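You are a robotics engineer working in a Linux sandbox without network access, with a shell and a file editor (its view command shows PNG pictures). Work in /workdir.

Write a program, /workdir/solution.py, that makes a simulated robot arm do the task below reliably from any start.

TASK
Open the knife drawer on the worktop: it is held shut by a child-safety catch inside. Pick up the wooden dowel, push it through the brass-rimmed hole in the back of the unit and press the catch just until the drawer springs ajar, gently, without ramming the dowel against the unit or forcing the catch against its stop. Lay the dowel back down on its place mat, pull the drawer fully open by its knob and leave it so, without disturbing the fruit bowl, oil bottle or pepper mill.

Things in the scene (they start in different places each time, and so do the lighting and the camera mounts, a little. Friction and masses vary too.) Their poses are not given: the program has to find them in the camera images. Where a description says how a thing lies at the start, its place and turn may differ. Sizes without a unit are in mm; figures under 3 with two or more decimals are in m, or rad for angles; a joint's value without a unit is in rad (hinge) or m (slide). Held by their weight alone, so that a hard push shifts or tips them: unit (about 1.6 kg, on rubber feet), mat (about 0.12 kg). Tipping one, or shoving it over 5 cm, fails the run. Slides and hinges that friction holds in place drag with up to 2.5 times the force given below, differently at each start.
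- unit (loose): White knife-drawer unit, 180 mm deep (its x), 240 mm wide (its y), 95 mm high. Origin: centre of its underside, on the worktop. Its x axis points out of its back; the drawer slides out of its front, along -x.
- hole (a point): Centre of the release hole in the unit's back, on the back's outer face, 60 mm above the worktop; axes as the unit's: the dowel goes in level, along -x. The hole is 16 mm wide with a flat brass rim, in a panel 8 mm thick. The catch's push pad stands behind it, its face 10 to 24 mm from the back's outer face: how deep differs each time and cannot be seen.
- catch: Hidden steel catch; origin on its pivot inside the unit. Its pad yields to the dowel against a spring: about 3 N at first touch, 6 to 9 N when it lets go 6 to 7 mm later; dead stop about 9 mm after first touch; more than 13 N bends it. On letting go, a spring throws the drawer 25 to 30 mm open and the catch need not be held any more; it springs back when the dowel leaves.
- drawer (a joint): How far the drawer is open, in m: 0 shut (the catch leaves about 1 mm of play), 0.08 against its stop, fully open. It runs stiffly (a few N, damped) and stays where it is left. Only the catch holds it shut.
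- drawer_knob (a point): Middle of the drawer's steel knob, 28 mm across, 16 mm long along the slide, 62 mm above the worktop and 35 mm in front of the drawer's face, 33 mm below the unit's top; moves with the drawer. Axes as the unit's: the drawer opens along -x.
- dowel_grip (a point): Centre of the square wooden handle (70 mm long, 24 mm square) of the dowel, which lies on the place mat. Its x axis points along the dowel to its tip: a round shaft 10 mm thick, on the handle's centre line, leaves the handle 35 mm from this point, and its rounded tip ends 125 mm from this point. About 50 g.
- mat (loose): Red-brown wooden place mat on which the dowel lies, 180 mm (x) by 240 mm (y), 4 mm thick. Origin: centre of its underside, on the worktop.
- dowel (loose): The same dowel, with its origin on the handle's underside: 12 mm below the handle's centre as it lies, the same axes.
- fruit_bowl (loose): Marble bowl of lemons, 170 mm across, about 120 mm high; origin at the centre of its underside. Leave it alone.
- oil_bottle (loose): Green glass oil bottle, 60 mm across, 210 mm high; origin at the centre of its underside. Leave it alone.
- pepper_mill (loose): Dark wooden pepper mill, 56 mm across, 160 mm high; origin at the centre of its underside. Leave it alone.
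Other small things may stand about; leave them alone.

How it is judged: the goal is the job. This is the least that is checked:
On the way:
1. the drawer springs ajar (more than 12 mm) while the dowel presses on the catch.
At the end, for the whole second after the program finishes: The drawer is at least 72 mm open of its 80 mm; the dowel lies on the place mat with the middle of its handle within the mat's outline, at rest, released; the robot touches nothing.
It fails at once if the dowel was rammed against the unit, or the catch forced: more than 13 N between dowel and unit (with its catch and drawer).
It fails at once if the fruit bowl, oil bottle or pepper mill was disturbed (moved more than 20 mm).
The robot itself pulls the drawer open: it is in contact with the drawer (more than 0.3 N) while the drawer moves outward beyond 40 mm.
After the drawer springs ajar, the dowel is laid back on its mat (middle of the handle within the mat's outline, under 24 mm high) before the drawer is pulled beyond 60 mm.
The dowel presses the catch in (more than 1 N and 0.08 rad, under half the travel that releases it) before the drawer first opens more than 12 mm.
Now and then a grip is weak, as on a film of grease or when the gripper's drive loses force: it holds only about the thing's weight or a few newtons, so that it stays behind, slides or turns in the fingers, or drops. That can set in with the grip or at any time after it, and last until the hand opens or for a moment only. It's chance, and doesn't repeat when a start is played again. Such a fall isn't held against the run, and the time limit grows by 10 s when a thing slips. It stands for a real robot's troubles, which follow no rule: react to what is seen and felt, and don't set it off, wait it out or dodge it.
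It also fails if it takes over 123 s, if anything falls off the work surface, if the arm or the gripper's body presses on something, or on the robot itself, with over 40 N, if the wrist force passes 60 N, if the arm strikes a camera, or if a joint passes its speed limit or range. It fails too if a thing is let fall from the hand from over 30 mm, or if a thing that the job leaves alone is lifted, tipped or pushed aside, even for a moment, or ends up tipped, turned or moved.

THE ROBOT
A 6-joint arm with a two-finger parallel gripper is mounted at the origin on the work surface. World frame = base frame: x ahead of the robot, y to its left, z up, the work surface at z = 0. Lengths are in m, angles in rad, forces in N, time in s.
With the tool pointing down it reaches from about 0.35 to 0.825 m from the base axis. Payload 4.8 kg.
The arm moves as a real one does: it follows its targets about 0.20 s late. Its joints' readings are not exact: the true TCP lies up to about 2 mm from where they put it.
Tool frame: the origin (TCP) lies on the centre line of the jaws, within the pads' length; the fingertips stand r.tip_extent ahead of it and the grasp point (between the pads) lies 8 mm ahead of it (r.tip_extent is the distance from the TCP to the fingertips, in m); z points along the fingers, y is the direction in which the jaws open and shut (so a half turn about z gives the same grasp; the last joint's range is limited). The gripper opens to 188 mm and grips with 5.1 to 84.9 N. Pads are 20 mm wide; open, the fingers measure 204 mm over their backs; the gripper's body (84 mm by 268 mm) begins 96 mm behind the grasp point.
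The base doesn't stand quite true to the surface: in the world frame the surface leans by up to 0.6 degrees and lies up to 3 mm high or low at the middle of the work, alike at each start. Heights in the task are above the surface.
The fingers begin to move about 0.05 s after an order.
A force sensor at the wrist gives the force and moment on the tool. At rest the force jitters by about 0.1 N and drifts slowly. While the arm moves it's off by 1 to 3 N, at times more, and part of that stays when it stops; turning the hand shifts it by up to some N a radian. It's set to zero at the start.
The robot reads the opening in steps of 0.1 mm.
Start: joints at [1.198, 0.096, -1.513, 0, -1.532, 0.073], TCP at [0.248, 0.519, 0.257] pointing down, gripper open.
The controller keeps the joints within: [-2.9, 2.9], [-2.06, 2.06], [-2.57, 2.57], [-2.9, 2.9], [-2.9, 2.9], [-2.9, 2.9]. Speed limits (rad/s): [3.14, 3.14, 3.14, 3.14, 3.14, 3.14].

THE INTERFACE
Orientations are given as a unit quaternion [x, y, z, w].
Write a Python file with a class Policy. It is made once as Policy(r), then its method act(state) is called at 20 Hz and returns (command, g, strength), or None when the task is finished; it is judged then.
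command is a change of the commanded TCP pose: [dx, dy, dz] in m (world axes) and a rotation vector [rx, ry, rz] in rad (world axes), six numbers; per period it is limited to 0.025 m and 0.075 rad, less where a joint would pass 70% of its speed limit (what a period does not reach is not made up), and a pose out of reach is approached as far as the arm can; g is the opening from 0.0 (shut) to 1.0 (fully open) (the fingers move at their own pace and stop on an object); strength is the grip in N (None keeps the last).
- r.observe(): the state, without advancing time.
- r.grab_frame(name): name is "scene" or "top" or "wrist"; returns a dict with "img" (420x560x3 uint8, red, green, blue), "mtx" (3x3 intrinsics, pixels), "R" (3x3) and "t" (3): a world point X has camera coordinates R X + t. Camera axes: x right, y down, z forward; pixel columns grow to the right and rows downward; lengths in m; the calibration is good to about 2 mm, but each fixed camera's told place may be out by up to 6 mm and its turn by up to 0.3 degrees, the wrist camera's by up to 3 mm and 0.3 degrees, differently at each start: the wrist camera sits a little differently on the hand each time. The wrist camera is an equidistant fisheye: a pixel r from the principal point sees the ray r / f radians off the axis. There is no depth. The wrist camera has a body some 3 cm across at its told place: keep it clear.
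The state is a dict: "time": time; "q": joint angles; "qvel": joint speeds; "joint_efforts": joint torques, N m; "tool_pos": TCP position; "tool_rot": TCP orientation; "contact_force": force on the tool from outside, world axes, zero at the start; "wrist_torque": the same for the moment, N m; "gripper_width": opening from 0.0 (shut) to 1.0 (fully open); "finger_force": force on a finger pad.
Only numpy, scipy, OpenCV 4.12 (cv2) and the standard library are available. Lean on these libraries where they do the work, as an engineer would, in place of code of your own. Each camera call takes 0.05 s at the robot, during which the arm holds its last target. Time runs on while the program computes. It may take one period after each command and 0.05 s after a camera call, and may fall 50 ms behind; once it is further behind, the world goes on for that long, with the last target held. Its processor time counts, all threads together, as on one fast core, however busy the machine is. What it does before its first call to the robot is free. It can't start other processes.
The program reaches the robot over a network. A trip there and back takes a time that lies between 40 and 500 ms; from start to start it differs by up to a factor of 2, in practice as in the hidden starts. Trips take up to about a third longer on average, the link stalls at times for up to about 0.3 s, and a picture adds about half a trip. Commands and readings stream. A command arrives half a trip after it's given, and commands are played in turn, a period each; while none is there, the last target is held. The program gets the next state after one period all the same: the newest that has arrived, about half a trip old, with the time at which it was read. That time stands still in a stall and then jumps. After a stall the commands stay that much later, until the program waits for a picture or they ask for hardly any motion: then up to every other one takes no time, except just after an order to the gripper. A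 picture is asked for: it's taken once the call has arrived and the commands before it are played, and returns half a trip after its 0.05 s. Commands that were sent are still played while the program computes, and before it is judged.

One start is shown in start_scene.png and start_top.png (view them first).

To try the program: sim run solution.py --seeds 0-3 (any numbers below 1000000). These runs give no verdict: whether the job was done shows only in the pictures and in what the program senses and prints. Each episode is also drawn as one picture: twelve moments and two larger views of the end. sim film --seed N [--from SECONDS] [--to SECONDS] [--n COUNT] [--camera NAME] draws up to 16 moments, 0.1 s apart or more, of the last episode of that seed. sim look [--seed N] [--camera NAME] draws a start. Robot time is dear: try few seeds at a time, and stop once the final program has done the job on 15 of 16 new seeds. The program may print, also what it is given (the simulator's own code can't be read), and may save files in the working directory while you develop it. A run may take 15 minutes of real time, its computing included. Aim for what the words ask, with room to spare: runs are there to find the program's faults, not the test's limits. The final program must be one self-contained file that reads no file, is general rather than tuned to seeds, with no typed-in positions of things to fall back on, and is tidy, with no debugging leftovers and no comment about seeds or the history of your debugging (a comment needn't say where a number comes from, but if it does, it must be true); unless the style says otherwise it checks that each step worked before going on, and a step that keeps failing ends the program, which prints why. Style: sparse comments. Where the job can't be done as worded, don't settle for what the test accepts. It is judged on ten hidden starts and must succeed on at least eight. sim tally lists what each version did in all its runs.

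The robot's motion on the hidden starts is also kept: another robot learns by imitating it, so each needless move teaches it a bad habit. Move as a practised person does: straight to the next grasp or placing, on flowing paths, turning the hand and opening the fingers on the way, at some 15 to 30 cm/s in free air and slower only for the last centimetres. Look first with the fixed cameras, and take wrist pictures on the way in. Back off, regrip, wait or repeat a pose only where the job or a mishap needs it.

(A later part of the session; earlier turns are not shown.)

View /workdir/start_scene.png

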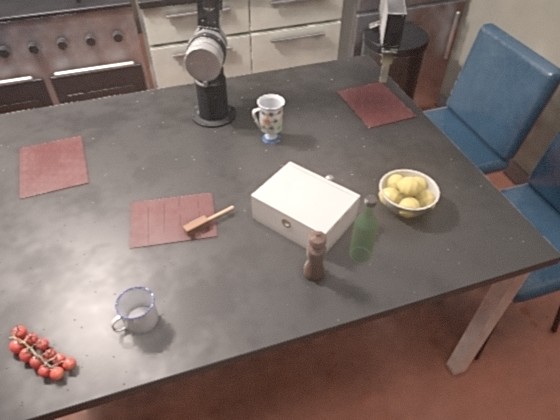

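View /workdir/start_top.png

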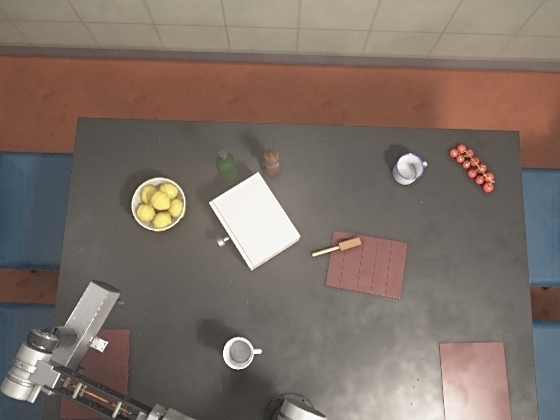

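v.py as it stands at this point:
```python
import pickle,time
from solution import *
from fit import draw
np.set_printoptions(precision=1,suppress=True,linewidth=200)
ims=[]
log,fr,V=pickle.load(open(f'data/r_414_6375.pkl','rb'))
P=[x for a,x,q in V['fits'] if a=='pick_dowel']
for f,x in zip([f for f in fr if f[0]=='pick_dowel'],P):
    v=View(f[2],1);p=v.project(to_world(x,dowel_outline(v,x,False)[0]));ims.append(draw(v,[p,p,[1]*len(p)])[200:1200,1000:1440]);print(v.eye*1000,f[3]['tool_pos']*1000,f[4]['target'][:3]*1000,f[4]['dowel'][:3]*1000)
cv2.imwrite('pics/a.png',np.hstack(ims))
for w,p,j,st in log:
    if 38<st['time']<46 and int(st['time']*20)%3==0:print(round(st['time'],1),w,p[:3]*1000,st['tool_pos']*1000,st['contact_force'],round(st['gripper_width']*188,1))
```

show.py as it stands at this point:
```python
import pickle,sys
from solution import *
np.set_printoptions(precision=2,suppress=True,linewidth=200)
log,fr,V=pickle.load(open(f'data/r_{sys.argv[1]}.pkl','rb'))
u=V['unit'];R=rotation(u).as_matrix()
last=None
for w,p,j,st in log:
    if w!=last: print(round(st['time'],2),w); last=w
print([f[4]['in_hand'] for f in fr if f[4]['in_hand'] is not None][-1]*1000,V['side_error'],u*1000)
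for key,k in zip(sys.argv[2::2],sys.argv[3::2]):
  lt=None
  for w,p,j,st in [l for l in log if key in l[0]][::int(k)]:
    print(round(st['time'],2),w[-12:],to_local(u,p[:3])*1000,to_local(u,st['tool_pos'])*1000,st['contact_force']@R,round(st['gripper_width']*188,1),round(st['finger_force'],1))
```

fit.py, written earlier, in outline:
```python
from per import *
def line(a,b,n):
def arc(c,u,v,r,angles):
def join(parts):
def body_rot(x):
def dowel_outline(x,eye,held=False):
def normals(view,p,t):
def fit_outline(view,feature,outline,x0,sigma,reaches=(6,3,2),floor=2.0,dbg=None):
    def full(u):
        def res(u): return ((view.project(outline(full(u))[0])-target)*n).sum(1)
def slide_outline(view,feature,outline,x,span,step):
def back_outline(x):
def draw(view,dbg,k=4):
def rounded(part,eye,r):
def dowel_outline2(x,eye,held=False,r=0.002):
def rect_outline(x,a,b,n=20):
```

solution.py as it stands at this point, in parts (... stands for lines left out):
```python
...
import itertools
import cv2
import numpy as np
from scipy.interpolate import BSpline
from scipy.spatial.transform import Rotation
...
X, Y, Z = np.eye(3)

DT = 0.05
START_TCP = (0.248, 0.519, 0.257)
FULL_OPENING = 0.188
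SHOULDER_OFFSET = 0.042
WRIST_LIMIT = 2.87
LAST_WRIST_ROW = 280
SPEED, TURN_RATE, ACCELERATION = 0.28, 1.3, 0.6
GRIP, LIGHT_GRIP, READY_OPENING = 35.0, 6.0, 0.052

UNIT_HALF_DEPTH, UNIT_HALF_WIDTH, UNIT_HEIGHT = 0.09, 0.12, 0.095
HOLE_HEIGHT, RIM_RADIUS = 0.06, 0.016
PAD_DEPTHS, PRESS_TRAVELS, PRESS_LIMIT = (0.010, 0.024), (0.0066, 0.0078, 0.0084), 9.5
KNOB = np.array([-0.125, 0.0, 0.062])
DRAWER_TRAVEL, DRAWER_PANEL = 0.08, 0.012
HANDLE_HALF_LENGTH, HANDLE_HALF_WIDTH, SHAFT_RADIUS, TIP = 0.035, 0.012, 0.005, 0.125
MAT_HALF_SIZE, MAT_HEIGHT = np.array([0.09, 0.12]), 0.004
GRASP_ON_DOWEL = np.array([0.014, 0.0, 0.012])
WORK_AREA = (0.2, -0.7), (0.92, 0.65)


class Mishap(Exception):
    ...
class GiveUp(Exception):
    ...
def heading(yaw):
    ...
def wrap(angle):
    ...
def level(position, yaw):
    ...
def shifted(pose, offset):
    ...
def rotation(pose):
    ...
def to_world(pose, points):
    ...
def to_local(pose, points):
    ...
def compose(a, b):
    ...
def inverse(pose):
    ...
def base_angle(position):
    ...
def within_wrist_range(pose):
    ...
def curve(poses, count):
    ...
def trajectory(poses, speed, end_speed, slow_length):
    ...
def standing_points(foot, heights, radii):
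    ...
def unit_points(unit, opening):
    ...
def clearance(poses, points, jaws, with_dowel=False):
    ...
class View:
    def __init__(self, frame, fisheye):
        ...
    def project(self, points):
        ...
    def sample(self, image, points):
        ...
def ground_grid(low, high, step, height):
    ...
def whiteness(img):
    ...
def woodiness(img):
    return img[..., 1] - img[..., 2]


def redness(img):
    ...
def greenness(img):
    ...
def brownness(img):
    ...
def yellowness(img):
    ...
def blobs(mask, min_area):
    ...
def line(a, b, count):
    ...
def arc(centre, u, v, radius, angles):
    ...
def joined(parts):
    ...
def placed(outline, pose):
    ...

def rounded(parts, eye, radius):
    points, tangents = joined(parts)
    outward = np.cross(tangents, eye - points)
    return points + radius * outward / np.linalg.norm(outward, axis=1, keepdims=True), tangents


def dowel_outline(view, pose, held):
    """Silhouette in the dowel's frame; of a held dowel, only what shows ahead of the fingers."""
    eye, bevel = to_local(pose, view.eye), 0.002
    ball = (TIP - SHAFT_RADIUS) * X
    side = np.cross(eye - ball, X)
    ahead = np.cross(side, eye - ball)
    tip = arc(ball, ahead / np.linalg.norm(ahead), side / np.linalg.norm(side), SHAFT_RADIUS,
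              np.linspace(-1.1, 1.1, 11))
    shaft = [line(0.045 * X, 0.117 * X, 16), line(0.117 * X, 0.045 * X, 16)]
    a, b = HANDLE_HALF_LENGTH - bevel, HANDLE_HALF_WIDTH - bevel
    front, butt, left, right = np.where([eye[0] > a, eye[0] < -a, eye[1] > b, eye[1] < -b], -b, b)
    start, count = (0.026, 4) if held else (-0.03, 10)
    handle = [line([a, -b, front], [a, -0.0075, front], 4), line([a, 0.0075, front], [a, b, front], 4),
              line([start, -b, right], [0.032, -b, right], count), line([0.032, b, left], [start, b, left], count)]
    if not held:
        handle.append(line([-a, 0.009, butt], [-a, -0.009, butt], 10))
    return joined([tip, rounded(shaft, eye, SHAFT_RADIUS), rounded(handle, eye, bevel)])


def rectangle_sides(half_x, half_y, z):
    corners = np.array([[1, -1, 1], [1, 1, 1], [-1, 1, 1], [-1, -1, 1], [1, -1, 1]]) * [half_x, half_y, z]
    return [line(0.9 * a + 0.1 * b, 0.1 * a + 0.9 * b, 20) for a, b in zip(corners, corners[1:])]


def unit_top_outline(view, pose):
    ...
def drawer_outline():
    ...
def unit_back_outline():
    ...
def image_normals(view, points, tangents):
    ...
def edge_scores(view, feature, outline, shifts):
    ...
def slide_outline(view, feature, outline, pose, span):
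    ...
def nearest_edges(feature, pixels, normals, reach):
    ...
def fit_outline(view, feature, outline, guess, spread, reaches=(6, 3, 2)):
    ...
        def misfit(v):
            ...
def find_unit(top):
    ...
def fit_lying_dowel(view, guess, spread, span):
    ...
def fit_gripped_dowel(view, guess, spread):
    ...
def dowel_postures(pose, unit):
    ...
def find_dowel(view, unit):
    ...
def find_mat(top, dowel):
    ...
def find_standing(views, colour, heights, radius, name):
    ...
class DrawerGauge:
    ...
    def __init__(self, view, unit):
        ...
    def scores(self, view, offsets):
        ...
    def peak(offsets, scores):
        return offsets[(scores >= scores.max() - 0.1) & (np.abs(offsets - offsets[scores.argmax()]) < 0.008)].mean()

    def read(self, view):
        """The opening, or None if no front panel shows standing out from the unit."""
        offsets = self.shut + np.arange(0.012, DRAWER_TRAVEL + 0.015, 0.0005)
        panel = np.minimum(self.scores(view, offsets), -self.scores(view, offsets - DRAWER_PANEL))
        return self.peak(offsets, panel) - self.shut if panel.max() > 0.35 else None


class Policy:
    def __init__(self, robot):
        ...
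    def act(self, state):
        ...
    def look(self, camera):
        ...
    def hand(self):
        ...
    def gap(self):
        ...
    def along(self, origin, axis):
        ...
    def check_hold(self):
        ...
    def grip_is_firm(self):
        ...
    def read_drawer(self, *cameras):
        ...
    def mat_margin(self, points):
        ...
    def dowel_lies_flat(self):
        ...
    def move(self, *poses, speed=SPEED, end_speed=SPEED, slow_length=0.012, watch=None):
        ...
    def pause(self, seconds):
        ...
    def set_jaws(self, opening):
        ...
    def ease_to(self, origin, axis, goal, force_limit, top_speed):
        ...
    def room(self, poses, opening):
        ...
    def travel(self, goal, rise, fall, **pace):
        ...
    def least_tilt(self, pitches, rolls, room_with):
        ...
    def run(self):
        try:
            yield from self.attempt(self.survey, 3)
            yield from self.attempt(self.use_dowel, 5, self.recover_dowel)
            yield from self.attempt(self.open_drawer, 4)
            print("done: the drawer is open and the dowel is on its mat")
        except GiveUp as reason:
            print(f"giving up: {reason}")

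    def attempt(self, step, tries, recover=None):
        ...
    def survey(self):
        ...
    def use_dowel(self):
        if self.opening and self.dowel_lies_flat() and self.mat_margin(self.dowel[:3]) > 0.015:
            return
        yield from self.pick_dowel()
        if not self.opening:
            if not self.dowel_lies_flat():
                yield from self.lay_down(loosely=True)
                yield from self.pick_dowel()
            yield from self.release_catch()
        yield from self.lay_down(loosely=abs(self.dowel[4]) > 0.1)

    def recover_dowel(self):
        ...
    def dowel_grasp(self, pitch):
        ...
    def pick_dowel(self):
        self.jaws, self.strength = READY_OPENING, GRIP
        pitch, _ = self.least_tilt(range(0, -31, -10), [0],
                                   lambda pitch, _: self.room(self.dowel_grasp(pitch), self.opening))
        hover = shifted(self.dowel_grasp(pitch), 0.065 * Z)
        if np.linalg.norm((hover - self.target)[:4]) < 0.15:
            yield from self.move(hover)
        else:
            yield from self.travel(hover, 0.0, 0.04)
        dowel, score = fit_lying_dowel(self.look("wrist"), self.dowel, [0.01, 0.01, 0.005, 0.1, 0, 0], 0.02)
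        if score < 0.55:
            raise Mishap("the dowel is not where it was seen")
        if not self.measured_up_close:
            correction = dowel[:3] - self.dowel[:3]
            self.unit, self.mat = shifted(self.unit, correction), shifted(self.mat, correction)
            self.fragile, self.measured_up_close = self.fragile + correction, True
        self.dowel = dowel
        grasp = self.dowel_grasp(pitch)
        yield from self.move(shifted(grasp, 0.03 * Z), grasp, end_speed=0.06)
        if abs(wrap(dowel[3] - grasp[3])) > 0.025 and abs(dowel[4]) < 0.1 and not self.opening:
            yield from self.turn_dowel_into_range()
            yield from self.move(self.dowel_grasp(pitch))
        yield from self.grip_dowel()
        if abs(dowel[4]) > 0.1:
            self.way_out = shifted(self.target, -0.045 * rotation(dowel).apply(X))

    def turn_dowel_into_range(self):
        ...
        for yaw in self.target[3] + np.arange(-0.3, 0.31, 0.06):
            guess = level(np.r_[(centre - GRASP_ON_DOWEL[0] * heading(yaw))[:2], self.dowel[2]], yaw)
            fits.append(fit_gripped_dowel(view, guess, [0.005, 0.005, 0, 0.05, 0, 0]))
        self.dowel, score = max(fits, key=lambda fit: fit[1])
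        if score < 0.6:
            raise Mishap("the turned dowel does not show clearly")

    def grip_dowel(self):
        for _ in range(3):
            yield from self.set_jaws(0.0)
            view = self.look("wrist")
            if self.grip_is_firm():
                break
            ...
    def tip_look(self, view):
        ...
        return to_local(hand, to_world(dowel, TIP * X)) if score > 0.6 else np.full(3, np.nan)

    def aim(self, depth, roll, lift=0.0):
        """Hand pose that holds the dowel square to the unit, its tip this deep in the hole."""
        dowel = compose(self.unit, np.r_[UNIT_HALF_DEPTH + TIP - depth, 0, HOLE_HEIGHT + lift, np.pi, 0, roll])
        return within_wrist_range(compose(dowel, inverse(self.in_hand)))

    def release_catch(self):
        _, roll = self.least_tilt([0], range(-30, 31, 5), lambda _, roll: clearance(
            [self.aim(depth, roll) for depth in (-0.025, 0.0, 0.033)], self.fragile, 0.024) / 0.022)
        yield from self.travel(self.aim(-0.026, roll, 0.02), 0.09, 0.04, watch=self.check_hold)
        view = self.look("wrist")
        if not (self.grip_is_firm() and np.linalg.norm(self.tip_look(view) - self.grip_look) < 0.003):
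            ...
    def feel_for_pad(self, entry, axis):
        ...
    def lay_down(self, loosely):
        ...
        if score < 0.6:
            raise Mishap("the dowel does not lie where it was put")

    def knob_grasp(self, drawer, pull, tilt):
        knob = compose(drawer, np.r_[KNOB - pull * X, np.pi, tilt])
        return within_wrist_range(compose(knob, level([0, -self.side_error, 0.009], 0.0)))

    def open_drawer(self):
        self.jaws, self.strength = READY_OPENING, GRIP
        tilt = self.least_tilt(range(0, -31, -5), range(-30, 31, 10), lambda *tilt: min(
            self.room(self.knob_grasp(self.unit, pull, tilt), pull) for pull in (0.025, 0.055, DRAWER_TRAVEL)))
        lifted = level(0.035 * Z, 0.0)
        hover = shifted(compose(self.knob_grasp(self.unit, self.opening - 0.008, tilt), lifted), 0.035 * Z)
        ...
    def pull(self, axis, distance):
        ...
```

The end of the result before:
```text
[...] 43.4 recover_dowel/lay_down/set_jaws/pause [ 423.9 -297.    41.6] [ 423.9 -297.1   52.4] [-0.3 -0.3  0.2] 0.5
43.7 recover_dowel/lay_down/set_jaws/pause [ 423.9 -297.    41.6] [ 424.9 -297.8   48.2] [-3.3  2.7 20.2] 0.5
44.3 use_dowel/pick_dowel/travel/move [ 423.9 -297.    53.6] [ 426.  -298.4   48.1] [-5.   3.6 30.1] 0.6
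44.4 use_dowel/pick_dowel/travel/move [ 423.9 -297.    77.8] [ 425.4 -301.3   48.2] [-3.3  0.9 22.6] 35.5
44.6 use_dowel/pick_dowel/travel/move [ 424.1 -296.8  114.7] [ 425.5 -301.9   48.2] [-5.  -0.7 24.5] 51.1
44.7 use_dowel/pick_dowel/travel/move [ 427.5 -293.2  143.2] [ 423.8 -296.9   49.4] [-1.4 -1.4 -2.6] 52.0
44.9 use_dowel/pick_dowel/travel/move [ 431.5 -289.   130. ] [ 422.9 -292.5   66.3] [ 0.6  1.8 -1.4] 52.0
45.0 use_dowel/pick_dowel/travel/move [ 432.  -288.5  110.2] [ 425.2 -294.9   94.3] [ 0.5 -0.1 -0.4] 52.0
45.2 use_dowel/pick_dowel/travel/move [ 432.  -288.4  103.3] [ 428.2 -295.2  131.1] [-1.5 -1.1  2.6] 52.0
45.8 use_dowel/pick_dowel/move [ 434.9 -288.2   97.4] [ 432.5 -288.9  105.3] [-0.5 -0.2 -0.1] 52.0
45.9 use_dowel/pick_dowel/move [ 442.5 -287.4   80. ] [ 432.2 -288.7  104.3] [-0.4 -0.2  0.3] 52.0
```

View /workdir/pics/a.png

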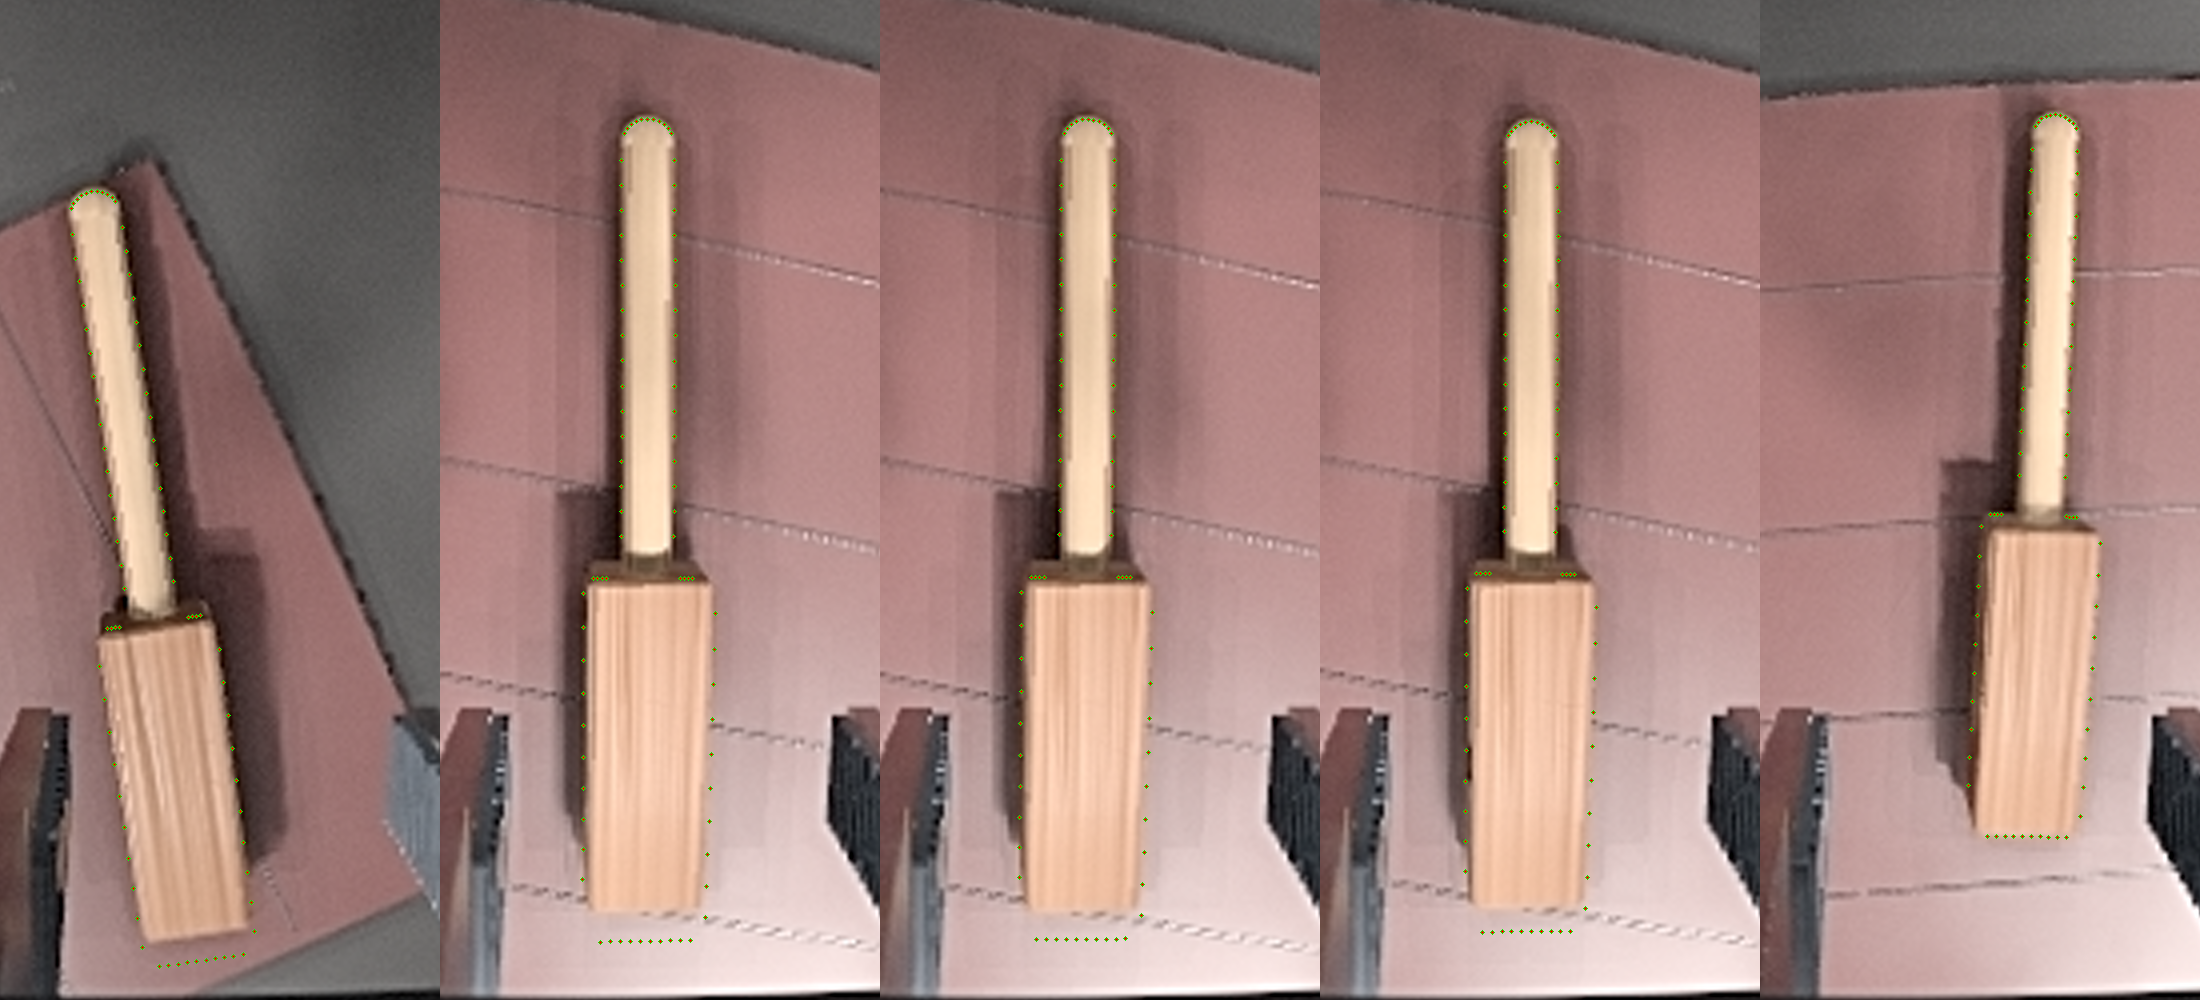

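```bash
cd /workdir; python3 - <<'E'
s=open('solution.py').read()
s=s.replace("LAST_WRIST_ROW = 280","LAST_WRIST_ROW = 292")
a=s.index("def dowel_outline"); b=s.index("def rectangle_sides")
s=s[:a]+'''def dowel_outline(view, pose, held):
    """Silhouette in the dowel's frame, without the handle's often shaded front; if held, of the shaft alone."""
    eye, bevel = to_local(pose, view.eye), 0.002
    ball = (TIP - SHAFT_RADIUS) * X
    side = np.cross(eye - ball, X)
    ahead = np.cross(side, eye - ball)
    parts = [arc(ball, ahead / np.linalg.norm(ahead), side / np.linalg.norm(side), SHAFT_RADIUS,
                 np.linspace(-1.1, 1.1, 13)),
             rounded([line(0.042 * X, 0.117 * X, 16), line(0.117 * X, 0.042 * X, 16)], eye, SHAFT_RADIUS)]
    if not held:
        a, b = HANDLE_HALF_LENGTH - bevel, HANDLE_HALF_WIDTH - bevel
        butt, left, right = np.where([eye[0] < -a, eye[1] > b, eye[1] < -b], -b, b)
        parts.append(rounded([line([-0.03, -b, right], [0.03, -b, right], 10),
                              line([0.03, b, left], [-0.03, b, left], 10),
                              line([-a, 0.009, butt], [-a, -0.009, butt], 13)], eye, bevel))
    return joined(parts)


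'''+s[b:]
s=s.replace('''        panel = np.minimum(self.scores(view, offsets), -self.scores(view, offsets - DRAWER_PANEL))
        return self.peak(offsets, panel) - self.shut if panel.max() > 0.35 else None
''','''        outer = self.scores(view, offsets)
        panel = np.minimum(outer, -self.scores(view, offsets - DRAWER_PANEL))
        near = np.abs(offsets - offsets[panel.argmax()]) < 0.01
        return self.peak(offsets[near], outer[near]) - self.shut + DRAWER_PLAY if panel.max() > 0.35 else None
''').replace("DRAWER_TRAVEL, DRAWER_PANEL = 0.08, 0.012","DRAWER_TRAVEL, DRAWER_PLAY, DRAWER_PANEL = 0.08, 0.001, 0.012")
s=s.replace("(np.abs(offsets - offsets[scores.argmax()]) < 0.008)","(np.abs(offsets - offsets[scores.argmax()]) < 0.012)")
open('solution.py','w').write(s)
E
cat > v.py <<'E'
import pickle,time,glob
from solution import *
np.set_printoptions(precision=2,suppress=True,linewidth=200)
for n in sorted(glob.glob('data/r_*.pkl')):
    log,fr,V=pickle.load(open(n,'rb'));print(n)
    vs=[View(f[2],f[1]=='wrist') for f in fr];u=find_unit(vs[0]);G={'top':DrawerGauge(vs[0],u),'scene':DrawerGauge(vs[1],u)}
    print('  gauge',[(f[1],G[f[1]].read(v)) for f,v in zip(fr[2:],vs[2:]) if f[1]!='wrist'],[round(-to_local(V['unit'],x[:3])[0]*1000,1) for a,x,q in V.get('fits',[]) if a=='open_drawer'],'unit z',V['unit'][:3]*1000)
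    first=True
    for k,(f,v) in enumerate(zip(fr,vs)):
        if f[1]!='wrist':continue
        if f[0]=='pick_dowel' and (first or 'fits' in V):
            g=f[4]['dowel'].copy();g[2]=.016;d,q=fit_lying_dowel(v,g,[0.01, 0.01, 0.005, 0.1, 0, 0], 0.02);print('  hover',d[:3]*1000,round(q,2));first=False
        elif f[0] in('grip_dowel','pick_dowel'):
            s=Policy(None);s.state=f[3];hand=s.hand();hc=compose(inverse(v.pose),hand)
            g=compose(hand,level([-.014,0,0],0));g[2]=d[2];g[4:]=0
            g=slide_outline(v,woodiness(v.img),dowel_outline(v,g,True),g,0.006)
            x,q=fit_gripped_dowel(v,g,[.005,.005,0,.05,0,0]);ih=compose(inverse(hand),x);print('  grip',to_world(ih,TIP*X)*1000,round(q,2),'shift',to_local(d,x[:3])*1000,'side',to_world(ih,GRASP_ON_DOWEL)[1]*1000)
        elif f[0]=='release_catch':
            hand=compose(v.pose,hc);x,q=fit_gripped_dowel(v,compose(hand,ih),[.005,.005,0,.05,0,0]);print('  view',to_local(hand,to_world(x,TIP*X))*1000-to_world(ih,TIP*X)*1000,round(q,2))
E
python3 v.py; python3 show.py 73_6383 open_drawer 2 | tail -n 62
```

```text
data/r_224_6194.pkl
  gauge [('top', np.float64(0.025250000000000012)), ('scene', np.float64(0.02600000000000002)), ('top', np.float64(0.02275000000000001)), ('top', np.float64(0.07500000000000004)), ('scene', np.float64(0.07725000000000005))] [] unit z [485.07 -27.74  -0.08]
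  hover [ 477.21 -372.69   13.98] 1.0
  grip [111.91   1.32 -12.58] 1.0 shift [0.36 1.08 0.  ] side 1.3438711871085252
  view [ 0.69 -0.02  0.  ] 0.96
data/r_278_6439.pkl
  gauge [('top', np.float64(0.02600000000000001)), ('scene', np.float64(0.08300000000000006))] [np.float64(25.8)] unit z [533.68 138.9    4.47]
  hover [ 534.52 -371.27   19.21] 1.0
  grip [111.05  -0.37 -11.55] 1.0 shift [0.06 1.2  0.  ] side -1.6431112772049576
  view [ 0.01 -0.01  0.  ] 1.0
data/r_414_6375.pkl
  gauge [('top', np.float64(0.026000000000000013)), ('scene', np.float64(0.08050000000000006)), ('scene', np.float64(0.08025000000000006)), ('scene', np.float64(0.08025000000000006)), ('scene', np.float64(0.08050000000000006))] [np.float64(26.2), np.float64(81.5), np.float64(81.4), np.float64(81.4)] unit z [607.35  23.22   4.24]
  hover [ 465.73 -221.14   19.03] 1.0
  grip [113.94   0.49 -21.73] 1.0 shift [1.87 5.26 0.  ] side -0.38371772744558486
  view [-0.17  0.02  0.  ] 1.0
  hover [ 423.66 -308.62   18.29] 1.0
  grip [114.14  -0.63 -22.55] 1.0 shift [0.48 0.34 0.  ] side -0.5713735793859858
  grip [113.56  -0.83 -22.25] 1.0 shift [0.36 0.37 0.  ] side -0.4183836022999968
  view [-0.12  0.07  0.  ] 1.0
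  hover [ 423.73 -308.22   18.64] 1.0
  grip [113.71  -0.6  -21.95] 1.0 shift [0.38 0.36 0.  ] side -0.4203580255007068
  view [-0.15  0.09  0.  ] 1.0
  hover [ 423.68 -308.61   18.42] 1.0
  grip [113.78  -0.37 -20.88] 1.0 shift [0.44 0.78 0.  ] side -0.14538966294260205
  view [-0.23  0.04  0.  ] 1.0
  hover [ 449.81 -301.33   14.64] 0.99
  grip [112.76  -1.34 -16.79] 1.0 shift [ 2.94 -0.46  0.  ] side -0.8003223749204079
  view [-0.03  0.14  0.  ] 1.0
data/r_526_6287.pkl
  gauge [('top', np.float64(0.025750000000000012)), ('scene', np.float64(0.025750000000000012)), ('top', None), ('top', None), ('scene', np.float64(0.07875000000000004))] [] unit z [637.54  41.37   1.45]
  hover [ 592.92 -313.58   16.38] 0.99
  grip [111.35  -2.26 -12.96] 1.0 shift [ 0.11 -1.61  0.  ] side -1.3423755204260874
  view [ 0.16 -0.13 -0.  ] 1.0
data/r_73_6383.pkl
  gauge [('top', np.float64(0.027750000000000014)), ('scene', np.float64(0.08175000000000004))] [np.float64(27.5)] unit z [493.4  -27.4    1.44]
  hover [ 518.64 -249.32   17.8 ] 1.0
  grip [111.28   0.09 -12.9 ] 1.0 shift [ 0.36 -0.43  0.  ] side 0.030427778422463463
  view [ 0.21 -0.14 -0.  ] 1.0
  hover [ 513.26 -351.5    17.71] 1.0
  grip [111.5   -0.26 -15.03] 1.0 shift [-0.   -0.36  0.  ] side -0.18755057788302404
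  view [ 0.26  0.03 -0.  ] 1.0
data/r_886_6389.pkl
  gauge [('top', np.float64(0.025250000000000015)), ('scene', np.float64(0.07975000000000004))] [np.float64(26.2)] unit z [636.43  84.63   2.86]
  hover [ 380.96 -388.86   15.52] 1.0
  grip [110.58  -1.96 -12.8 ] 1.0 shift [-0.21 -1.39  0.  ] side -1.4472567666199712
  view [0.02 0.01 0.  ] 1.0
30.52 /travel/move [-44.73   3.94 159.26] [141.59  14.66 161.76] [0.85 0.43 0.46] 52.0 0.0
30.62 /travel/move [-72.37   2.89 158.17] [115.96  13.82 162.29] [-1.37  1.54  0.74] 52.0 0.0
30.75 /travel/move [-98.77   1.89 156.17] [ 78.67  12.58 162.73] [ 0.22 -1.56  0.28] 52.0 0.0
30.83 /travel/move [-119.57    1.09  153.23] [ 55.35  11.78 162.89] [1.09 0.57 0.97] 52.0 0.0
30.95 /travel/move [-134.11    0.54  149.19] [ 22.72  10.63 162.98] [ 0.68 -0.05 -0.68] 52.0 0.0
31.03 /travel/move [-141.58    0.25  144.02] [ -0.59   9.77 162.9 ] [ 0.02  0.63 -0.54] 52.0 0.0
31.14 /travel/move [-142.54    0.2   141.  ] [-30.55   8.43 162.53] [0.54 0.27 1.2 ] 52.0 0.0
31.88 _drawer/move [-143.4     0.56  138.03] [-142.36    0.77  143.42] [-0.22  0.06 -0.46] 52.0 0.0
31.98 _drawer/move [-145.64    1.48  129.52] [-142.32    0.56  142.46] [-0.03 -0.37 -0.1 ] 52.0 0.0
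32.02 _drawer/move [-148.65    2.72  115.38] [-142.29    0.48  142.19] [ 0.03 -0.26  0.27] 52.0 0.0
32.17 _drawer/move [-151.03    3.71   98.98] [-142.22    0.3   141.72] [-0.07 -0.29  0.25] 52.0 0.0
32.27 _drawer/move [-152.      4.11   87.8 ] [-142.24    0.23  141.6 ] [-0.15 -0.11  0.19] 52.0 0.0
32.37 _drawer/move [-152.32    4.24   81.39] [-142.36    0.34  141.28] [-0.01 -0.47  0.62] 52.0 0.0
32.47 _drawer/move [-152.46    4.3    75.6 ] [-143.17    0.8   138.65] [-0.57 -0.07  0.75] 52.0 0.0
32.58 _drawer/move [-152.48    4.3    72.48] [-145.19    1.67  130.78] [ 0.12 -0.74  0.2 ] 52.0 0.0
32.67 t_jaws/pause [-152.48    4.3    72.48] [-147.53    2.56  119.52] [-0.06 -0.31  1.42] 52.0 0.0
32.77 t_jaws/pause [-152.48    4.3    72.48] [-149.8     3.11  104.06] [ 0.15 -0.56 -0.51] 52.0 0.0
32.88 t_jaws/pause [-152.48    4.3    72.48] [-151.07    3.46   92.62] [-0.25 -0.37 -0.49] 52.0 0.0
32.94 t_jaws/pause [-152.48    4.3    72.48] [-151.58    3.75   87.05] [ 0.12  0.01 -0.33] 52.0 0.0
33.07 _drawer/pull [-152.48    4.3    72.48] [-152.1     4.08   78.95] [-0.06 -0.18  0.  ] 52.0 0.0
33.17 _drawer/pull [-152.48    4.3    72.48] [-152.2     4.08   75.16] [-0.02 -0.07 -0.48] 52.0 0.0
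33.27 _drawer/pull [-152.48    4.3    72.48] [-152.28    4.27   73.75] [0.02 0.32 0.27] 45.3 0.0
33.33 _drawer/pull [-152.48    4.3    72.48] [-152.32    4.31   73.48] [0.04 0.21 0.13] 35.3 0.0
33.46 er/pull/move [-155.52    4.11   72.77] [-152.2     3.68   73.36] [-0.79 -0.18  0.86] 26.9 35.0
33.58 er/pull/move [-160.37    3.99   72.98] [-152.2     3.68   73.35] [-0.82 -0.11  1.3 ] 26.9 35.0
33.67 er/pull/move [-165.22    3.92   73.11] [-152.21    3.67   73.33] [-0.65 -0.33  1.59] 26.9 35.0
33.77 er/pull/move [-170.07    3.88   73.19] [-152.2     3.67   73.32] [-0.96 -0.25  2.45] 26.9 35.0
33.88 er/pull/move [-174.92    3.86   73.25] [-152.22    3.68   73.3 ] [-1.06 -0.42  3.57] 26.9 35.0
33.98 er/pull/move [-179.77    3.85   73.29] [-152.24    3.66   73.3 ] [ 0.08 -0.1   2.66] 26.9 35.0
34.08 er/pull/move [-184.63    3.84   73.33] [-152.35    3.67   73.19] [ 0.81 -0.77  7.99] 26.9 35.0
34.16 er/pull/move [-189.48    3.85   73.35] [-152.67    3.65   72.8 ] [2.14 0.14 9.89] 26.9 35.0
34.27 er/pull/move [-194.11    3.85   73.36] [-155.97    3.67   72.48] [2.14 0.15 8.19] 26.9 35.0
34.38 er/pull/move [-196.22    3.86   73.36] [-160.51    3.72   72.37] [1.92 0.45 7.08] 26.9 35.0
34.46 er/pull/move [-198.16    3.86   73.37] [-164.52    3.76   72.27] [2.25 0.9  6.31] 26.9 35.0
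34.54 er/pull/move [-200.11    3.87   73.37] [-168.54    3.8    72.15] [2.16 0.5  6.  ] 26.9 35.0
34.67 er/pull/move [-202.05    3.88   73.37] [-174.99    3.87   71.96] [1.85 0.38 5.5 ] 26.9 35.0
34.74 pull/ease_to [-202.94    3.88   73.37] [-178.24    3.89   71.85] [1.64 1.05 4.89] 26.9 35.0
34.87 pull/ease_to [-203.34    3.88   73.37] [-184.58    3.97   71.74] [1.78 0.77 3.63] 26.9 35.0
34.98 pull/ease_to [-203.74    3.88   73.37] [-190.39    4.01   72.26] [2.24 1.17 4.12] 26.9 35.0
35.08 pull/ease_to [-204.14    3.89   73.37] [-194.7     4.07   72.75] [1.82 0.6  3.38] 26.9 35.0
35.17 pull/ease_to [-204.54    3.89   73.37] [-197.93    4.1    73.11] [2.28 0.69 3.22] 26.9 35.0
35.27 pull/ease_to [-204.94    3.89   73.37] [-200.58    4.13   73.35] [1.7  0.75 2.69] 26.9 35.0
35.37 pull/ease_to [-205.32    3.89   73.37] [-202.15    4.13   73.48] [1.54 0.86 2.77] 26.9 35.0
35.48 pull/ease_to [-205.6     3.89   73.37] [-203.12    4.15   73.61] [1.42 0.88 2.78] 26.9 35.0
35.56 pull/ease_to [-205.83    3.89   73.37] [-203.57    4.15   73.68] [1.36 0.64 2.83] 26.9 35.0
35.67 pull/ease_to [-206.01    3.89   73.37] [-204.03    4.16   73.74] [1.24 0.68 2.64] 26.9 35.0
35.77 pull/ease_to [-206.16    3.89   73.37] [-204.36    4.16   73.76] [1.35 0.62 2.66] 26.9 35.0
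35.88 pull/ease_to [-206.31    3.89   73.37] [-204.76    4.16   73.77] [1.27 0.58 2.74] 26.9 35.0
35.98 pull/ease_to [-206.46    3.89   73.37] [-205.13    4.18   73.79] [1.36 0.48 2.24] 26.9 35.0
36.08 pull/ease_to [-206.61    3.9    73.37] [-205.47    4.18   73.79] [1.27 0.51 2.53] 26.9 35.0
36.14 pull/ease_to [-206.76    3.9    73.37] [-205.67    4.18   73.8 ] [1.4  0.52 2.6 ] 26.9 35.0
36.26 er/pull/move [-205.85    4.17   73.79] [-205.91    4.18   73.8 ] [1.39 0.6  2.62] 26.9 35.0
36.37 t_jaws/pause [-205.85    4.17   73.79] [-206.08    4.17   73.81] [1.16 1.01 2.2 ] 26.9 35.0
36.45 t_jaws/pause [-205.85    4.17   73.79] [-206.19    4.17   73.82] [1.37 1.13 2.24] 26.9 35.0
36.57 t_jaws/pause [-205.85    4.17   73.79] [-206.32    4.16   73.83] [1.48 1.37 1.94] 26.9 35.0
36.67 _drawer/move [-205.85    4.17   74.66] [-206.44    4.16   73.84] [1.34 1.64 1.62] 26.9 35.0
36.76 _drawer/move [-205.84    4.17   80.96] [-206.48    4.16   73.86] [1.28 2.03 1.22] 26.9 35.0
36.87 _drawer/move [-205.83    4.18   93.21] [-206.46    4.16   73.9 ] [0.94 2.42 0.34] 26.9 35.0
36.98 _drawer/move [-205.79    4.19  111.02] [-206.59    2.65   73.54] [-0.53 -0.46 -0.39] 35.1 0.0
37.07 _drawer/move [-205.73    4.2   126.24] [-206.57    2.24   73.71] [0.79 0.23 0.39] 44.4 0.0
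37.17 _drawer/move [-205.68    4.21  135.52] [-206.84    2.84   73.74] [0.27 0.47 0.28] 45.9 0.0
37.27 _drawer/move [-205.67    4.22  138.79] [-206.77    2.64   74.27] [ 0.43  0.18 -0.69] 46.0 0.0
```

```bash
cd /workdir; cat > v.py <<'E'
import pickle,time,glob
from solution import *
np.set_printoptions(precision=1,suppress=True,linewidth=200)
ims=[]
for n in sorted(glob.glob('data/r_*.pkl')):
    log,fr,V=pickle.load(open(n,'rb'));print(n,end=' ')
    hc=V.get('hand_in_camera')
    row=[]
    for f in fr:
        if f[1]!='wrist':continue
        v=View(f[2],1)
        if hc is not None and f[0] in('pick_dowel','release_catch','open_drawer'): print(f[0][:4],(compose(v.pose,hc)[:3]-f[4]['target'][:3])*1000,end=' ')
        if f[0] in('grip_dowel','pick_dowel','release_catch'):
            im=f[2]['img'];gb=np.clip(woodiness(im.astype('f4'))*4+40,0,255).astype('u1')
            row.append(np.vstack([cv2.resize(z[50:100,290:330],None,fx=6,fy=6,interpolation=cv2.INTER_CUBIC) for z in (im[:,:,::-1],np.dstack([gb]*3))]))
    ims+=row[:3];print()
cv2.imwrite('pics/a.png',np.vstack([np.hstack(ims[:9]),np.hstack(ims[9:18])]))
E
python3 v.py
```

View /workdir/pics/a.png

```text
data/r_224_6194.pkl 
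data/r_278_6439.pkl pick [-5.2  6.7 11.9] rele [-2.5 -3.6 14.2] open [ 1.  -9.1 10. ] 
data/r_414_6375.pkl pick [-4.1  6.5 12.3] rele [-5.8  0.4 13.9] pick [  0.6  -0.1 -13.4] rele [-3.5  1.6 13.2] pick [  0.8  -0.1 -13.3] rele [-3.6  0.2 10.5] pick [ -0.   -0.1 -11.3] rele [-3.7  2.2 12.8] pick [ 1.5 -1.6 15.5] rele [-5.  -2.5 13.1] open [-5.7 -9.9  8.5] open [1.9 7.8 0.5] open [2.  8.4 0.5] open [2.1 9.3 0.9] 
data/r_526_6287.pkl 
data/r_73_6383.pkl pick [-5.6  5.7 11.9] rele [ 4.9  1.9 17.4] pick [  1.2  -1.2 -13.2] rele [ 0.4 -3.5 12.9] open [ 1.9 -7.7 12.4] 
data/r_886_6389.pkl pick [-4.1  8.  11.6] rele [-7.3 -5.6 11.9] open [ -2.  -10.4   8.9]
```

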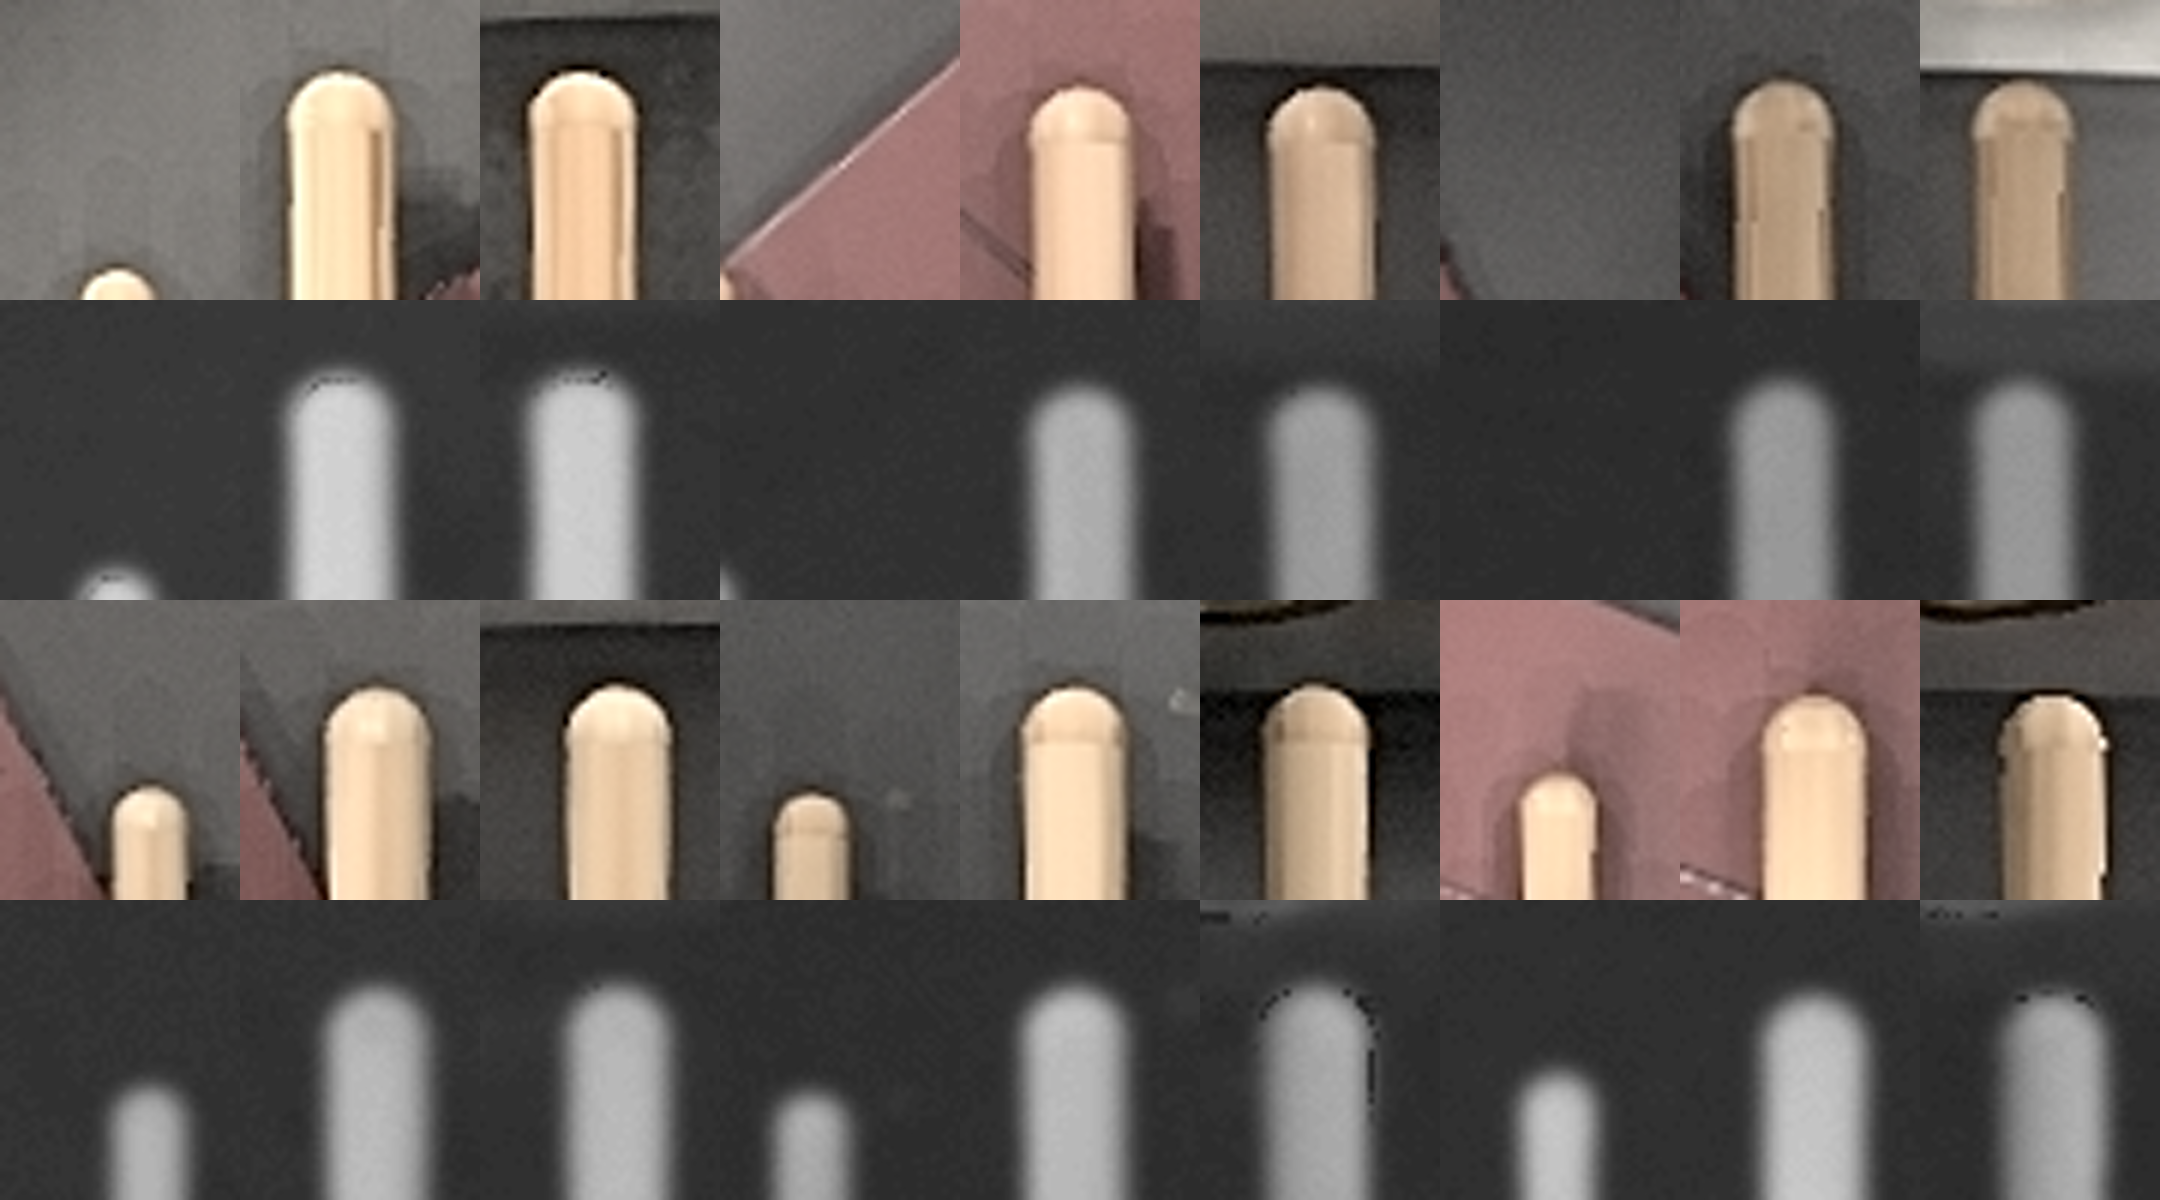

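```bash
cd /workdir; python3 - <<'E'
s=open('solution.py').read()
s=s.replace('''    return img[..., 1] - img[..., 2]
''','''    """Green over blue; clipped pixels have lost their colour and take their neighbours'."""
    wood = img[..., 1] - img[..., 2]
    sound = ((img[..., 1] < 254) & (img[..., 2] > 1)).astype(np.float32)
    weight = cv2.GaussianBlur(sound, (5, 5), 0.8)
    return np.where((sound == 0) & (weight > 0.3), cv2.GaussianBlur(wood * sound, (5, 5), 0.8) / (weight + 1e-6), wood)
''')
open('solution.py','w').write(s)
E
cat > v2.py <<'E'
import pickle,time,glob
from solution import *
from fit import draw
np.set_printoptions(precision=2,suppress=True,linewidth=200)
log,fr,V=pickle.load(open('data/r_414_6375.pkl','rb'));ims=[]
for f in [f for f in fr if f[0]=='pick_dowel'][-2:]:
    v=View(f[2],1);g=f[4]['dowel'].copy();g[2]=.016;x,q=fit_lying_dowel(v,g,[0.01, 0.01, 0.005, 0.1, 0, 0], 0.02);print(x*1000,q,f[3]['qvel'])
    p=v.project(to_world(x,dowel_outline(v,x,False)[0]));ims.append(draw(v,[p,p,[1]*len(p)])[200:1200,1000:1440])
cv2.imwrite('pics/a.png',np.hstack(ims))
log,fr,V=pickle.load(open('data/r_224_6194.pkl','rb'));vs=[View(f[2],f[1]=='wrist') for f in fr]
d,q=fit_lying_dowel(vs[2],fr[2][4]['dowel'],[0.01, 0.01, 0.005, 0.1, 0, 0], 0.02);print(d*1000)
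s=Policy(None);s.state=fr[3][3];hand=s.hand();hc=compose(inverse(vs[3].pose),hand)
x,q=fit_gripped_dowel(vs[3],d,[.005,.005,0,.05,0,0]);ih=compose(inverse(hand),x)
hand=compose(vs[4].pose,hc);x,q=fit_gripped_dowel(vs[4],compose(hand,ih),[.005,.005,0,.05,0,0]);print(to_local(hand,to_world(x,TIP*X))*1000-to_world(ih,TIP*X)*1000)
E
python3 v2.py
```

View /workdir/pics/a.png

```text
[ 423.69 -308.62   18.41 1577.95    0.      0.  ] 1.0 [-0.   -0.02  0.02  0.   -0.05  0.  ]
[ 449.81 -301.32   14.69 1292.73    0.      0.  ] 0.9743589743589743 [ 0.    0.03 -0.03 -0.    0.05  0.03]
[ 477.28 -372.21   14.98 1247.2     0.      0.  ]
[0.18 0.01 0.  ]
```

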